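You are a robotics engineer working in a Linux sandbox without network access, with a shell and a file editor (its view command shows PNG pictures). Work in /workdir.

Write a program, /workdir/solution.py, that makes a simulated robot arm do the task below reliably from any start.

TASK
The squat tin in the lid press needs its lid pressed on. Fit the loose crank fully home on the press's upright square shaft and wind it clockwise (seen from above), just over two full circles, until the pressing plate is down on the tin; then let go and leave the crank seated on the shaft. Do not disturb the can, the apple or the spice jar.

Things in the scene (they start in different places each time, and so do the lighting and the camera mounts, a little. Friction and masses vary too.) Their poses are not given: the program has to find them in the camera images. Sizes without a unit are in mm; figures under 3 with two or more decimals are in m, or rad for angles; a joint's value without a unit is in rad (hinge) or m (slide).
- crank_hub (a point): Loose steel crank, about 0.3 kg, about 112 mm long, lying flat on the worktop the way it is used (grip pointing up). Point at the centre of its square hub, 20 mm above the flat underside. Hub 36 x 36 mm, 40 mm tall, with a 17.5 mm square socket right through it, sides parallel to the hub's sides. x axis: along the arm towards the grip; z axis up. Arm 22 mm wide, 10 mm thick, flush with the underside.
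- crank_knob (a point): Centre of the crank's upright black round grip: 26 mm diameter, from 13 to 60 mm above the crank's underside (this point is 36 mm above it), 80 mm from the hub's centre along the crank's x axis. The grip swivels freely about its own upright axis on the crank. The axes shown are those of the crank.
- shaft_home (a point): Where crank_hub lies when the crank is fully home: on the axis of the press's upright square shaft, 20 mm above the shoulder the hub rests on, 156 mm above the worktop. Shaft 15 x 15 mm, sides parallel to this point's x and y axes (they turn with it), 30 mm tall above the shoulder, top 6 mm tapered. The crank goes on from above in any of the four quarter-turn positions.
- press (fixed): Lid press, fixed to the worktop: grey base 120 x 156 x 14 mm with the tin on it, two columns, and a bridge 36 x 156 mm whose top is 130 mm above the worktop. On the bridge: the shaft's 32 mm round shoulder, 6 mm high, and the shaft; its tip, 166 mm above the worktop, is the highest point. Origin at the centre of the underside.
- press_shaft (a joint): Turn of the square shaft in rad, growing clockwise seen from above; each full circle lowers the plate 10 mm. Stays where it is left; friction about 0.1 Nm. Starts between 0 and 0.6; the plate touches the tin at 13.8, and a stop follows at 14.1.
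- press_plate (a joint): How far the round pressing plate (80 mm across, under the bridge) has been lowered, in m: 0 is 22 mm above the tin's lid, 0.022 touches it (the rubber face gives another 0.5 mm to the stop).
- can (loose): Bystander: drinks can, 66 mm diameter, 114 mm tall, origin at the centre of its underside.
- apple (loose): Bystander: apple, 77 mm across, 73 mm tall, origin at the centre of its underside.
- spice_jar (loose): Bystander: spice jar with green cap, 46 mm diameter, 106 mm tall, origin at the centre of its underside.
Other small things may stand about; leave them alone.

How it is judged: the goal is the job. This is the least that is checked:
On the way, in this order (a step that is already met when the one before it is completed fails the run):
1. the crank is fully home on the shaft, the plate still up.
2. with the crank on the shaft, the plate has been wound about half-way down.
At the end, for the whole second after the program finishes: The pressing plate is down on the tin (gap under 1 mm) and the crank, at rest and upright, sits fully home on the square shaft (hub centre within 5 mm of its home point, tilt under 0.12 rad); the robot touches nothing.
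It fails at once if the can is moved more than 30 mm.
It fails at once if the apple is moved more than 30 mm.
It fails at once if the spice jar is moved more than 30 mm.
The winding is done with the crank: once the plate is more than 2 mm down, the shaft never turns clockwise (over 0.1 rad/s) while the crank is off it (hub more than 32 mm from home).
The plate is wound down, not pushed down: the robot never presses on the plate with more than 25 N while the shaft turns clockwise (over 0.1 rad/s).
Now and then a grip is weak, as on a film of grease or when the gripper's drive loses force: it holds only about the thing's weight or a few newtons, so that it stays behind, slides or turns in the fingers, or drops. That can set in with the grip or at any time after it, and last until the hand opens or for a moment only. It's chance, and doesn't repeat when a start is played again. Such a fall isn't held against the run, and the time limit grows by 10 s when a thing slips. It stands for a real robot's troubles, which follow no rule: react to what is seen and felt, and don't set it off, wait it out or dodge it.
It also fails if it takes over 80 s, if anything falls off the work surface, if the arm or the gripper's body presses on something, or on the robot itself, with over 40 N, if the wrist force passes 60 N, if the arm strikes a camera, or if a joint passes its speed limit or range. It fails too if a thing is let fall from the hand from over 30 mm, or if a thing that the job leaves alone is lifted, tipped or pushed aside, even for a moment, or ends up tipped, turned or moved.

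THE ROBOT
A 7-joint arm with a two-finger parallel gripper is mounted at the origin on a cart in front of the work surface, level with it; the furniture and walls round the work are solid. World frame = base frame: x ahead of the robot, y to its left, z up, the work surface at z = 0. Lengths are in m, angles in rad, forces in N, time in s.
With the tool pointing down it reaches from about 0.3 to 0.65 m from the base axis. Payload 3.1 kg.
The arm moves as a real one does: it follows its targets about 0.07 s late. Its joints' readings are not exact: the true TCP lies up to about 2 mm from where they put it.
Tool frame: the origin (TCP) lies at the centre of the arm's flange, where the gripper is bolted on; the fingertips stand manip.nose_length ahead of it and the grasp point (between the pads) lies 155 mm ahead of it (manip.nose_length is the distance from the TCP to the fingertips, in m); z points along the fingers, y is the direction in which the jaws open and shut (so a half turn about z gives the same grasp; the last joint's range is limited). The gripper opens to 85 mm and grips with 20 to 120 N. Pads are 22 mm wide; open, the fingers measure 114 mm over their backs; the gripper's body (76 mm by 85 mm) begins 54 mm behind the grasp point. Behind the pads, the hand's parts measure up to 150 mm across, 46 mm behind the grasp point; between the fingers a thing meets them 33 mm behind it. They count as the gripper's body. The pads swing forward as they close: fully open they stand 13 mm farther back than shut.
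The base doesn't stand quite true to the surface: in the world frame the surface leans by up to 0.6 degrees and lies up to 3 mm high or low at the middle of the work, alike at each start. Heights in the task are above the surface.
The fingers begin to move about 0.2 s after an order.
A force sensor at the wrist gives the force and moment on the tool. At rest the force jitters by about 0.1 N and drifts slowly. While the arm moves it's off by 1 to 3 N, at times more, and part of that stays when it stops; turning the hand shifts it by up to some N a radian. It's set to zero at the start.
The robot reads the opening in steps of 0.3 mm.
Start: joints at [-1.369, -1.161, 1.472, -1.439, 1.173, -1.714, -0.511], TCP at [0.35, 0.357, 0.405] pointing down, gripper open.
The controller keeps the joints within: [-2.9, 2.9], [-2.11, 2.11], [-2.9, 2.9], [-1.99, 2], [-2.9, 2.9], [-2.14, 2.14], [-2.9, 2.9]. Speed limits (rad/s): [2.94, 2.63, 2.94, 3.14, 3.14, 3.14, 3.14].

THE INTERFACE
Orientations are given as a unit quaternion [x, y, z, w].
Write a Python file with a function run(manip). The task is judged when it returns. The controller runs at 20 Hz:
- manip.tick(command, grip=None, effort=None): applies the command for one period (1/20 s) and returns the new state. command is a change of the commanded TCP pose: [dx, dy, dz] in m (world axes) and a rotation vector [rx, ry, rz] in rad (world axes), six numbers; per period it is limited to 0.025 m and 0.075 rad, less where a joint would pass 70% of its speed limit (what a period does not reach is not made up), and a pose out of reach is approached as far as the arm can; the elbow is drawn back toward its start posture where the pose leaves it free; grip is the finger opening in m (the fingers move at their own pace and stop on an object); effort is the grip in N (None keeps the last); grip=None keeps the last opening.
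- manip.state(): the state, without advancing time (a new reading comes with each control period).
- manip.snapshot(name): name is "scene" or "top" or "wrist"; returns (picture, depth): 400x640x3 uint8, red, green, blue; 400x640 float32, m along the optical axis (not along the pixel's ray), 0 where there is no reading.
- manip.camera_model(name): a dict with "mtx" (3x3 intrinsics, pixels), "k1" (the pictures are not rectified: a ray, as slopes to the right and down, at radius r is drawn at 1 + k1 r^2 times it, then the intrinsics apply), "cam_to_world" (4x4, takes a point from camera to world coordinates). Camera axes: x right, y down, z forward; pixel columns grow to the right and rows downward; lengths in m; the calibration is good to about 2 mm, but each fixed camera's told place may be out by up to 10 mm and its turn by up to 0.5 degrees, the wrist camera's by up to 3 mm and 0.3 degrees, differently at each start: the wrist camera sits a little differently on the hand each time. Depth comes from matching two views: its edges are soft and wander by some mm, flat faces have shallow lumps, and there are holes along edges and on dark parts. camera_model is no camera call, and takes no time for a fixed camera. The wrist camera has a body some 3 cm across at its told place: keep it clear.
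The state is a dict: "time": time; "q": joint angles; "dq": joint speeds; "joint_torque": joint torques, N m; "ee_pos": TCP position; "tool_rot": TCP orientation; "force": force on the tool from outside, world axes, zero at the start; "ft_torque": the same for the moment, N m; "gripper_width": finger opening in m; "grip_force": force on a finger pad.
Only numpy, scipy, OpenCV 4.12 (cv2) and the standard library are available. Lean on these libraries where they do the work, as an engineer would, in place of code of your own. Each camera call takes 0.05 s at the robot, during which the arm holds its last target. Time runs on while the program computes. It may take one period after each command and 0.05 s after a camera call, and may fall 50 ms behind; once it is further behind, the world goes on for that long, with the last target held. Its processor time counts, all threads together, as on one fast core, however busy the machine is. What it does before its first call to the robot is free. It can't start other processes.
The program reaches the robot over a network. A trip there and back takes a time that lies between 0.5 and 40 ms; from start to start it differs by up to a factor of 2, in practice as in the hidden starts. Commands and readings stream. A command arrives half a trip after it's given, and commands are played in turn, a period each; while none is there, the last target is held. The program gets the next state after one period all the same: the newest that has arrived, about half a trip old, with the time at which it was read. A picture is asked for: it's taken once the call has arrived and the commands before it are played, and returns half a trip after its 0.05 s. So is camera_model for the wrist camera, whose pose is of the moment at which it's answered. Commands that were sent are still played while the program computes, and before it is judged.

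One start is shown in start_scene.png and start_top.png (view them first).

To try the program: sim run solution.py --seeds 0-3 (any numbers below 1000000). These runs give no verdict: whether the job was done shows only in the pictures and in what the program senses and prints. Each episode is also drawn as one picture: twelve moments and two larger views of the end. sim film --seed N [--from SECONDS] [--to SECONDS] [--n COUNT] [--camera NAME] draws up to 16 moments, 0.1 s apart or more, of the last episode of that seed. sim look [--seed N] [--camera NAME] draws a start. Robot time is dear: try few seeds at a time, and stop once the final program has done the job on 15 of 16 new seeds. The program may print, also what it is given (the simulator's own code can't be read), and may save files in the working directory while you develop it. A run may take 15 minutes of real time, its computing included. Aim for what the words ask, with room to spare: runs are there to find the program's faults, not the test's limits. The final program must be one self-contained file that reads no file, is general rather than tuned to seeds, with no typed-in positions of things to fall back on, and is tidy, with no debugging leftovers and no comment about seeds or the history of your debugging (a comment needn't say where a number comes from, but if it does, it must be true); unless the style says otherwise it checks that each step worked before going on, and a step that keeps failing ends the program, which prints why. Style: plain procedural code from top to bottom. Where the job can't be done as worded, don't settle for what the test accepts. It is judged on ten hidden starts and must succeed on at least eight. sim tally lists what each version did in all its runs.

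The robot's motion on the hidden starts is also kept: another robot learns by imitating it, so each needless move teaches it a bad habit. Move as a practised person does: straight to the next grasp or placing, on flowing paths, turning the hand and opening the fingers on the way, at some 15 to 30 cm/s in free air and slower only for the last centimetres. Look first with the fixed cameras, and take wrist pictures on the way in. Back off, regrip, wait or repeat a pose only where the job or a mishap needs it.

View /workdir/start_scene.png

View /workdir/start_top.png

```bash
cd /workdir; ls -la; sim --help; sim run --help; sim look --help; sim film --help; nproc; python3 -V
```

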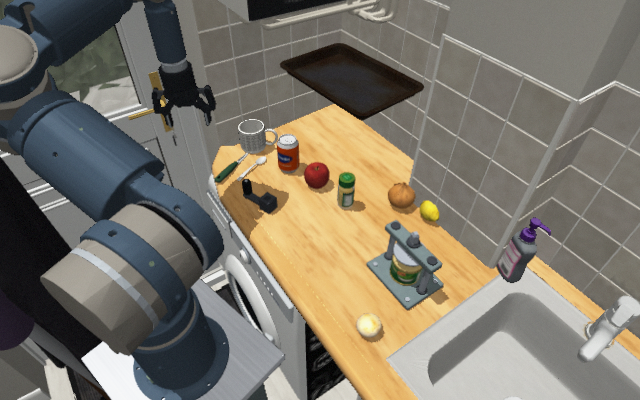

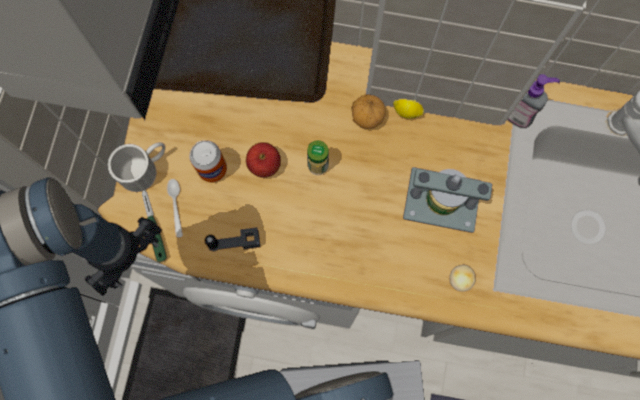

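```text
total 832
drwxr-xr-x  3 agent agent   4096 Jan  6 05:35 .
drwxr-xr-x 23 root  root    4096 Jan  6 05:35 ..
drwxr-xr-x  2 agent agent   4096 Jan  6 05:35 pics
-rw-r--r--  1 agent agent 428325 Jan  1  1970 start_scene.png
-rw-r--r--  1 agent agent 409427 Jan  1  1970 start_top.png
usage: sim [-h] {run,look,film,tally} ...

positional arguments:
  {run,look,film,tally}

options:
  -h, --help            show this help message and exit
usage: sim run [-h] [--seeds SEEDS] [--film] program

positional arguments:
  program

options:
  -h, --help     show this help message and exit
  --seeds SEEDS
  --film
usage: sim look [-h] [--seed SEED] [--camera CAMERA]

options:
  -h, --help       show this help message and exit
  --seed SEED
  --camera CAMERA
usage: sim film [-h] [--seed SEED] [--from START] [--to STOP] [--n N]
                [--camera CAMERA]

options:
  -h, --help       show this help message and exit
  --seed SEED
  --from START
  --to STOP
  --n N
  --camera CAMERA
4
Python 3.13.15
```

```bash
cd /workdir; for s in 1 2 3 4 5 6 7 8; do sim look --seed $s --camera top; done; sim look --seed 1 --camera wrist; ls pics; python3 -c "import cv2,scipy,matplotlib; print(1)"
```

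```text
picture: /workdir/pics/look_1.png
picture: /workdir/pics/look_2.png
picture: /workdir/pics/look_3.png
picture: /workdir/pics/look_4.png
picture: /workdir/pics/look_5.png
picture: /workdir/pics/look_6.png
picture: /workdir/pics/look_7.png
picture: /workdir/pics/look_8.png
picture: /workdir/pics/look_9.png
look_1.png
look_2.png
look_3.png
look_4.png
look_5.png
look_6.png
look_7.png
look_8.png
look_9.png
Traceback (most recent call last):
  File "<string>", line 1, in <module>
    import cv2,scipy,matplotlib; print(1)
    ^^^^^^^^^^^^^^^^^^^^^^^^^^^
ModuleNotFoundError: No module named 'matplotlib'
```

```bash
cd /workdir; python3 -c "
import cv2,numpy as np
I=[cv2.imread(f'pics/look_{i}.png') for i in range(1,10)]
print(I[0].shape)
cv2.imwrite('m.png',np.vstack([np.hstack(I[i:i+3]) for i in (0,3,6)]))"
```

View /workdir/m.png

```text
(400, 640, 3)
```

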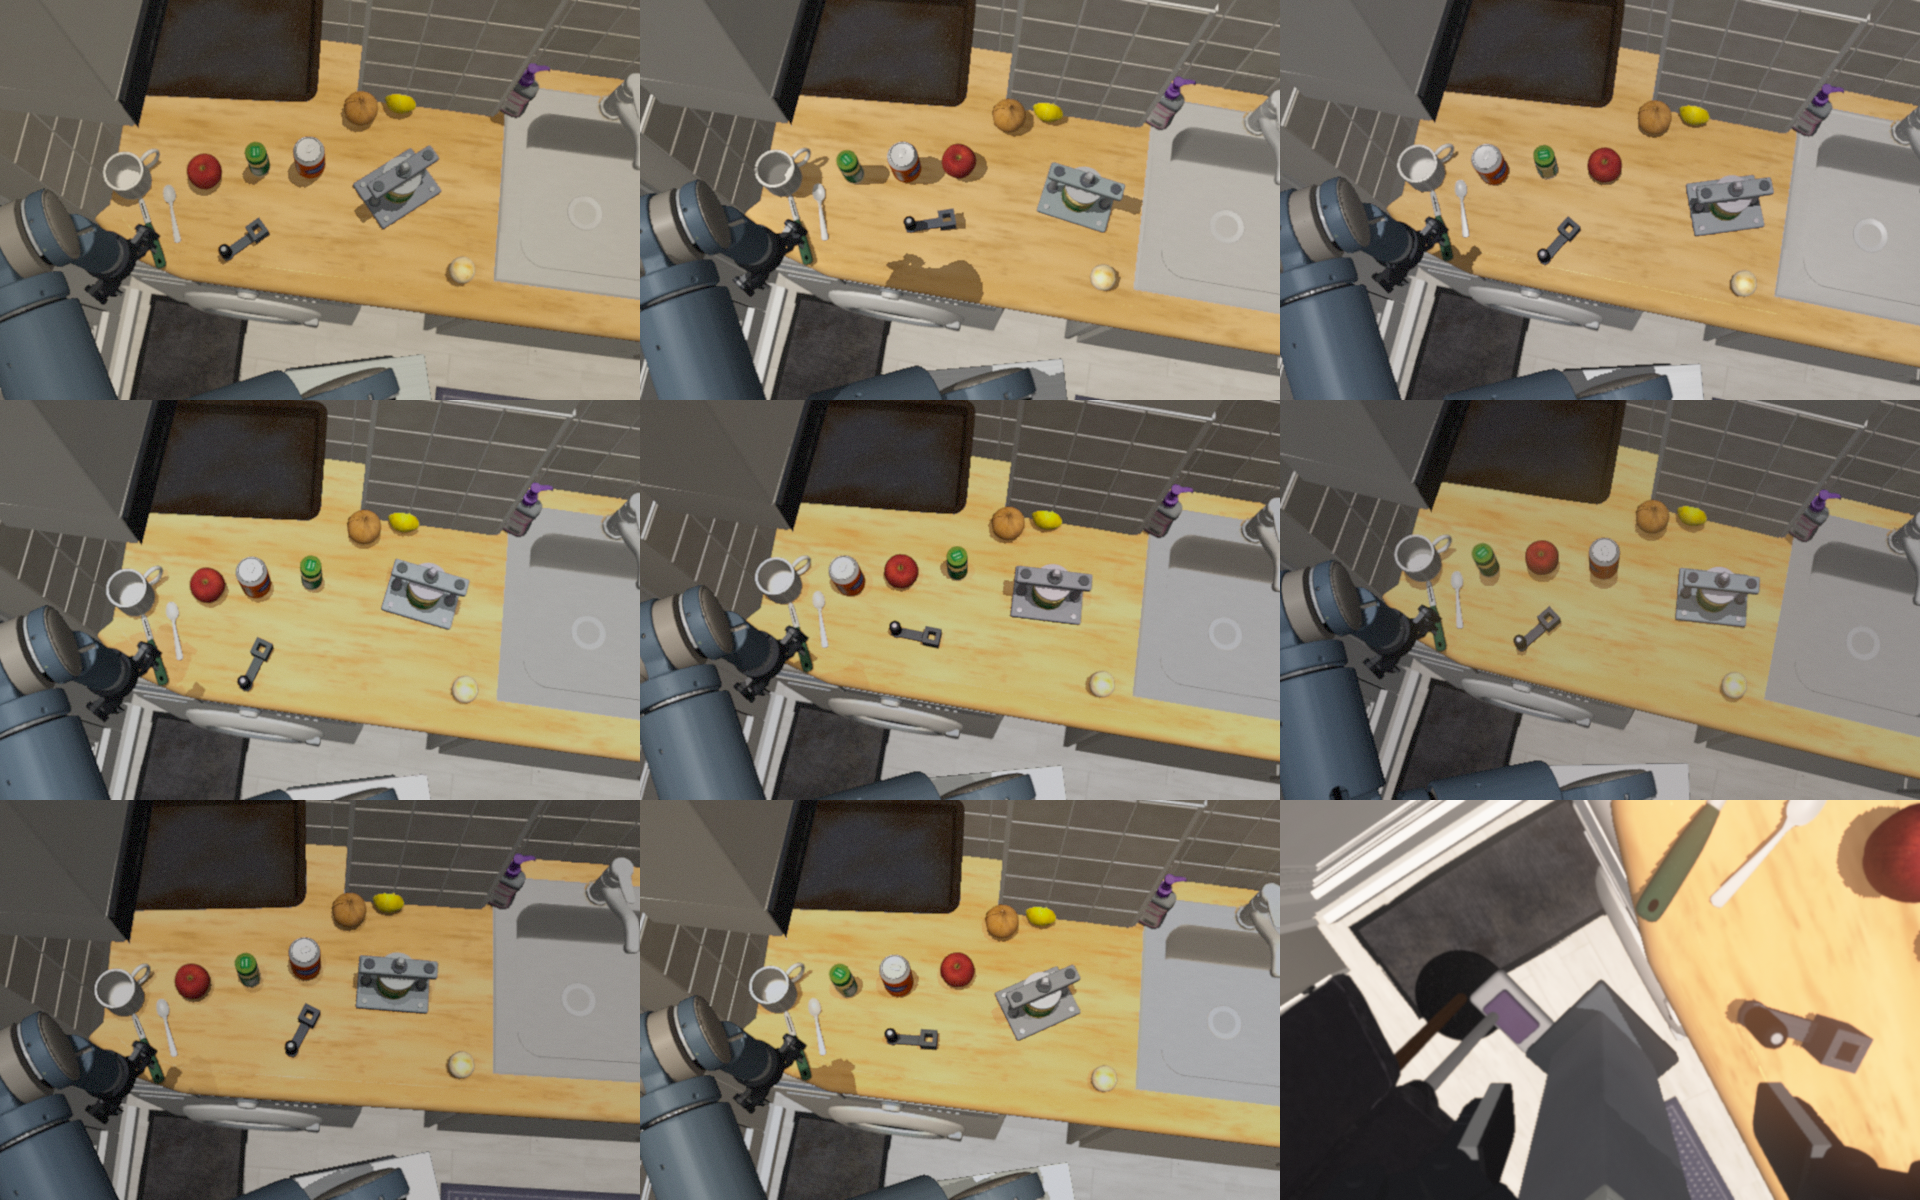

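```bash
cd /workdir; mkdir -p data; cat > probe0.py <<'E'
import numpy as np, pickle, time
def run(manip):
    d={'state':manip.state(),'nose':manip.nose_length}
    for n in ('top','scene','wrist'):
        d[n]=manip.snapshot(n)+(manip.camera_model(n),)
        print(n,d[n][2])
    print(d['state'],d['nose'],manip.state()['time'], dir(manip))
    pickle.dump(d,open('data/p0_%d.pkl'%int(time.time()*1000),'wb'))
E
time sim run probe0.py --seeds 1-4; ls data
```

```text
seed 1: ran (1.57 s)
  peaks (forces smoothed over 0.04 s; joint_speed as a share of its limit): {'wrist_N': 0.02, 'joint_speed': 0.0}
  printed:
    top {'mtx': array([[652.6201359 ,   0.        , 322.42851406],
           [  0.        , 652.6201359 , 198.51100557],
           [  0.        ,   0.        ,   1.        ]]), 'k1': -0.07486694189797442, 'cam_to_world': array([[-0.12308788, -0.95948299,  0.25345959,  0.13549187],
           [-0.99233339,  0.12186179, -0.02059462,  0.04934994],
           [-0.01112685, -0.25405136, -0.96712672,  1.36868282],
           [ 0.        ,  0.        ,  0.        ,  1.        ]])}
    scene {'mtx': array([[402.00973117,   0.        , 323.31783212],
           [  0.        , 402.00973117, 197.15686931],
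           [  0.        ,   0.        ,   1.        ]]), 'k1': -0.06215511643646637, 'cam_to_world': array([[ 0.63592079, -0.53999851,  0.55136772, -0.05130999],
           [-0.77171485, -0.43770603,  0.46137796, -0.4414519 ],
           [-0.00780644, -0.71889849, -0.69507123,  0.81869287],
           [ 0.        ,  0.        ,  0.        ,  1.        ]])}
    wrist {'mtx': array([[419.42899131,   0.        , 323.65815478],
           [  0.        , 419.42899131, 199.52210784],
           [  0.        ,   0.        ,   1.        ]]), 'k1': -0.04415542478992552, 'cam_to_world': array([[ 0.71490334, -0.66396723, -0.2192276 ,  0.39707943],
           [-0.69922177, -0.67820041, -0.22612633,  0.42223944],
           [ 0.00146022,  0.31494718, -0.94910808,  0.37364082],
           [ 0.        ,  0.        ,  0.        ,  1.        ]])}
    {'time': 0.0, 'q': array([-1.36858558, -1.16132373,  1.4721938 , -1.43885926,  1.17306891,
           -1.71358729, -0.51111173]), 'dq': array([-0.00308929, -0.00018648,  0.00400881,  0.00309015,  0.00219299,
            0.00284691,  0.00174366]), 'joint_torque': array([-3.96060456e-01,  9.63202461e+01, -2.62139804e+01,  9.31168738e+00,
           -1.41819771e+00,  3.00385704e-02,  2.10629865e-02]), 'ee_pos': array([0.34973252, 0.35732943, 0.40434983]), 'tool_rot': array([ 9.21850847e-01,  3.87544655e-01, -2.44264111e-04,  3.10426416e-04]), 'force': array([0., 0., 0.]), 'ft_torque': array([ 0.00276805, -0.00633318,  0.00187374]), 'grip_force': 0.0, 'gripper_width': 0.08544900000000001} 0.1734 0.25 ['MotionError', '__class__', '__delattr__', '__dict__', '__dir__', '__doc__', '__eq__', '__format__', '__ge__', '__getattribute__', '__getstate__', '__gt__', '__hash__', '__init__', '__init_subclass__', '__le__', '__lt__', '__module__', '__ne__', '__new__', '__reduce__', '__reduce_ex__', '__repr__', '__setattr__', '__sizeof__', '__str__', '__subclasshook__', '__weakref__', 'camera_model', 'nose_length', 'snapshot', 'state', 'tick']
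seed 2: ran (1.61 s)
  peaks (forces smoothed over 0.04 s; joint_speed as a share of its limit): {'wrist_N': 0.02, 'joint_speed': 0.0}
  printed:
    top {'mtx': array([[652.6201359 ,   0.        , 322.42851406],
           [  0.        , 652.6201359 , 198.51100557],
           [  0.        ,   0.        ,   1.        ]]), 'k1': -0.07486694189797442, 'cam_to_world': array([[-0.08678715, -0.95832025,  0.27219532,  0.12542772],
           [-0.99616074,  0.08662753, -0.0126271 ,  0.03988635],
           [-0.0114788 , -0.27224616, -0.96215917,  1.40206124],
           [ 0.        ,  0.        ,  0.        ,  1.        ]])}
    scene {'mtx': array([[402.00973117,   0.        , 323.31783212],
           [  0.        , 402.00973117, 197.15686931],
           [  0.        ,   0.        ,   1.        ]]), 'k1': -0.06215511643646637, 'cam_to_world': array([[ 0.63909085, -0.54288011,  0.54483398, -0.07513076],
           [-0.76911912, -0.44710745,  0.45667352, -0.45808674],
           [-0.00431965, -0.7108981 , -0.70328176,  0.82458028],
           [ 0.        ,  0.        ,  0.        ,  1.        ]])}
    wrist {'mtx': array([[419.42899131,   0.        , 323.65815478],
           [  0.        , 419.42899131, 199.52210784],
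           [  0.        ,   0.        ,   1.        ]]), 'k1': -0.04415542478992552, 'cam_to_world': array([[ 0.71490314, -0.66396743, -0.21922761,  0.39708517],
           [-0.69922197, -0.67820024, -0.22612621,  0.42223972],
           [ 0.00146022,  0.3149471 , -0.9491081 ,  0.37363776],
           [ 0.        ,  0.        ,  0.        ,  1.        ]])}
    {'time': 0.0, 'q': array([-1.3685475 , -1.16132277,  1.472212  , -1.43883374,  1.17303812,
           -1.71356459, -0.51109287]), 'dq': array([ 0.00232373,  0.00127562,  0.00224833, -0.00275158,  0.00174061,
            0.0009771 ,  0.0006109 ]), 'joint_torque': array([-3.99614291e-01,  9.62988463e+01, -2.62488254e+01,  9.28368007e+00,
           -1.43257856e+00,  2.26665688e-02, -3.79002628e-03]), 'ee_pos': array([0.34972435, 0.35734777, 0.40435015]), 'tool_rot': array([ 9.21842044e-01,  3.87565586e-01, -2.38068235e-04,  3.26974540e-04]), 'force': array([0., 0., 0.]), 'ft_torque': array([ 0.00069712,  0.00363694, -0.00198082]), 'grip_force': 0.0, 'gripper_width': 0.08544900000000001} 0.1734 0.2917 ['MotionError', '__class__', '__delattr__', '__dict__', '__dir__', '__doc__', '__eq__', '__format__', '__ge__', '__getattribute__', '__getstate__', '__gt__', '__hash__', '__init__', '__init_subclass__', '__le__', '__lt__', '__module__', '__ne__', '__new__', '__reduce__', '__reduce_ex__', '__repr__', '__setattr__', '__sizeof__', '__str__', '__subclasshook__', '__weakref__', 'camera_model', 'nose_length', 'snapshot', 'state', 'tick']
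seed 3: ran (1.61 s)
  peaks (forces smoothed over 0.04 s; joint_speed as a share of its limit): {'wrist_N': 0.02, 'joint_speed': 0.0}
  printed:
    top {'mtx': array([[652.6201359 ,   0.        , 322.42851406],
           [  0.        , 652.6201359 , 198.51100557],
           [  0.        ,   0.        ,   1.        ]]), 'k1': -0.07486694189797442, 'cam_to_world': array([[-0.05223615, -0.96427937,  0.25968574,  0.14018447],
           [-0.9986329 ,  0.04993691, -0.01544791,  0.03971391],
           [ 0.0019282 , -0.26013767, -0.96556961,  1.3960645 ],
           [ 0.        ,  0.        ,  0.        ,  1.        ]])}
    scene {'mtx': array([[402.00973117,   0.        , 323.31783212],
           [  0.        , 402.00973117, 197.15686931],
           [  0.        ,   0.        ,   1.        ]]), 'k1': -0.06215511643646637, 'cam_to_world': array([[ 0.67028177, -0.51004325,  0.53905309, -0.06425486],
           [-0.74189249, -0.47799712,  0.47022791, -0.44551078],
           [ 0.01782925, -0.71510463, -0.69879001,  0.82909244],
           [ 0.        ,  0.        ,  0.        ,  1.        ]])}
    wrist {'mtx': array([[419.42899131,   0.        , 323.65815478],
           [  0.        , 419.42899131, 199.52210784],
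           [  0.        ,   0.        ,   1.        ]]), 'k1': -0.04415542478992552, 'cam_to_world': array([[ 0.71490314, -0.66396743, -0.21922761,  0.3970814 ],
           [-0.69922197, -0.67820024, -0.22612621,  0.4222397 ],
           [ 0.00146022,  0.3149471 , -0.9491081 ,  0.37364197],
           [ 0.        ,  0.        ,  0.        ,  1.        ]])}
    {'time': 0.0, 'q': array([-1.36857494, -1.16132786,  1.47218373, -1.43883695,  1.17310699,
           -1.7136022 , -0.51108395]), 'dq': array([ 4.10894814e-04,  1.99886146e-03, -6.70924527e-04, -1.89836508e-03,
           -3.47776861e-05, -2.16436657e-03,  1.33016021e-04]), 'joint_torque': array([-3.75944246e-01,  9.63088023e+01, -2.62366533e+01,  9.26238826e+00,
           -1.43318469e+00,  3.61987466e-02,  2.59287709e-02]), 'ee_pos': array([0.34972552, 0.35734515, 0.40435211]), 'tool_rot': array([ 9.21849956e-01,  3.87546788e-01, -2.41288756e-04,  2.95720235e-04]), 'force': array([0., 0., 0.]), 'ft_torque': array([-0.00184226, -0.00256107, -0.00391633]), 'grip_force': 0.0, 'gripper_width': 0.08544900000000001} 0.1734 0.2917 ['MotionError', '__class__', '__delattr__', '__dict__', '__dir__', '__doc__', '__eq__', '__format__', '__ge__', '__getattribute__', '__getstate__', '__gt__', '__hash__', '__init__', '__init_subclass__', '__le__', '__lt__', '__module__', '__ne__', '__new__', '__reduce__', '__reduce_ex__', '__repr__', '__setattr__', '__sizeof__', '__str__', '__subclasshook__', '__weakref__', 'camera_model', 'nose_length', 'snapshot', 'state', 'tick']
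seed 4: ran (1.59 s)
  peaks (forces smoothed over 0.04 s; joint_speed as a share of its limit): {'wrist_N': 0.02, 'joint_speed': 0.0}
  printed:
    top {'mtx': array([[652.6201359 ,   0.        , 322.42851406],
           [  0.        , 652.6201359 , 198.51100557],
           [  0.        ,   0.        ,   1.        ]]), 'k1': -0.07486694189797442, 'cam_to_world': array([[-0.1231888 , -0.95273384,  0.27770982,  0.1384779 ],
           [-0.9923451 ,  0.12071623, -0.02605371,  0.04697995],
           [-0.00870183, -0.27879351, -0.96031165,  1.3635163 ],
           [ 0.        ,  0.        ,  0.        ,  1.        ]])}
    scene {'mtx': array([[402.00973117,   0.        , 323.31783212],
           [  0.        , 402.00973117, 197.15686931],
           [  0.        ,   0.        ,   1.        ]]), 'k1': -0.06215511643646637, 'cam_to_world': array([[ 0.63221911, -0.5586807 ,  0.53681921, -0.05812392],
           [-0.77478809, -0.4544874 ,  0.43948223, -0.43592519],
           [-0.00155268, -0.69377019, -0.72019477,  0.84396351],
           [ 0.        ,  0.        ,  0.        ,  1.        ]])}
    wrist {'mtx': array([[419.42899131,   0.        , 323.65815478],
           [  0.        , 419.42899131, 199.52210784],
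           [  0.        ,   0.        ,   1.        ]]), 'k1': -0.04415542478992552, 'cam_to_world': array([[ 0.71490339, -0.66396717, -0.21922759,  0.39707738],
           [-0.69922172, -0.67820047, -0.22612631,  0.42223915],
           [ 0.00146019,  0.31494716, -0.94910808,  0.37364056],
           [ 0.        ,  0.        ,  0.        ,  1.        ]])}
    {'time': 0.0, 'q': array([-1.36857892, -1.16132254,  1.47220401, -1.43881426,  1.17307481,
           -1.71360413, -0.51114536]), 'dq': array([-0.00102015, -0.00165704, -0.0016301 ,  0.00078422,  0.00137068,
           -0.00066874,  0.00012351]), 'joint_torque': array([-3.91247566e-01,  9.62799780e+01, -2.62451731e+01,  9.28795563e+00,
           -1.44379063e+00,  5.33593092e-02, -9.43790126e-03]), 'ee_pos': array([0.34972772, 0.35734623, 0.40435277]), 'tool_rot': array([ 9.21834130e-01,  3.87584417e-01, -2.48460993e-04,  3.08987397e-04]), 'force': array([0., 0., 0.]), 'ft_torque': array([ 0.00727425, -0.00522467,  0.00781172]), 'grip_force': 0.0, 'gripper_width': 0.08544900000000001} 0.1734 0.275 ['MotionError', '__class__', '__delattr__', '__dict__', '__dir__', '__doc__', '__eq__', '__format__', '__ge__', '__getattribute__', '__getstate__', '__gt__', '__hash__', '__init__', '__init_subclass__', '__le__', '__lt__', '__module__', '__ne__', '__new__', '__reduce__', '__reduce_ex__', '__repr__', '__setattr__', '__sizeof__', '__str__', '__subclasshook__', '__weakref__', 'camera_model', 'nose_length', 'snapshot', 'state', 'tick']
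4 run
p0_1799214637318.pkl
p0_1799214637462.pkl
p0_1799214637746.pkl
p0_1799214638073.pkl

real	0m7.148s
user	0m0.025s
sys	0m0.020s
```

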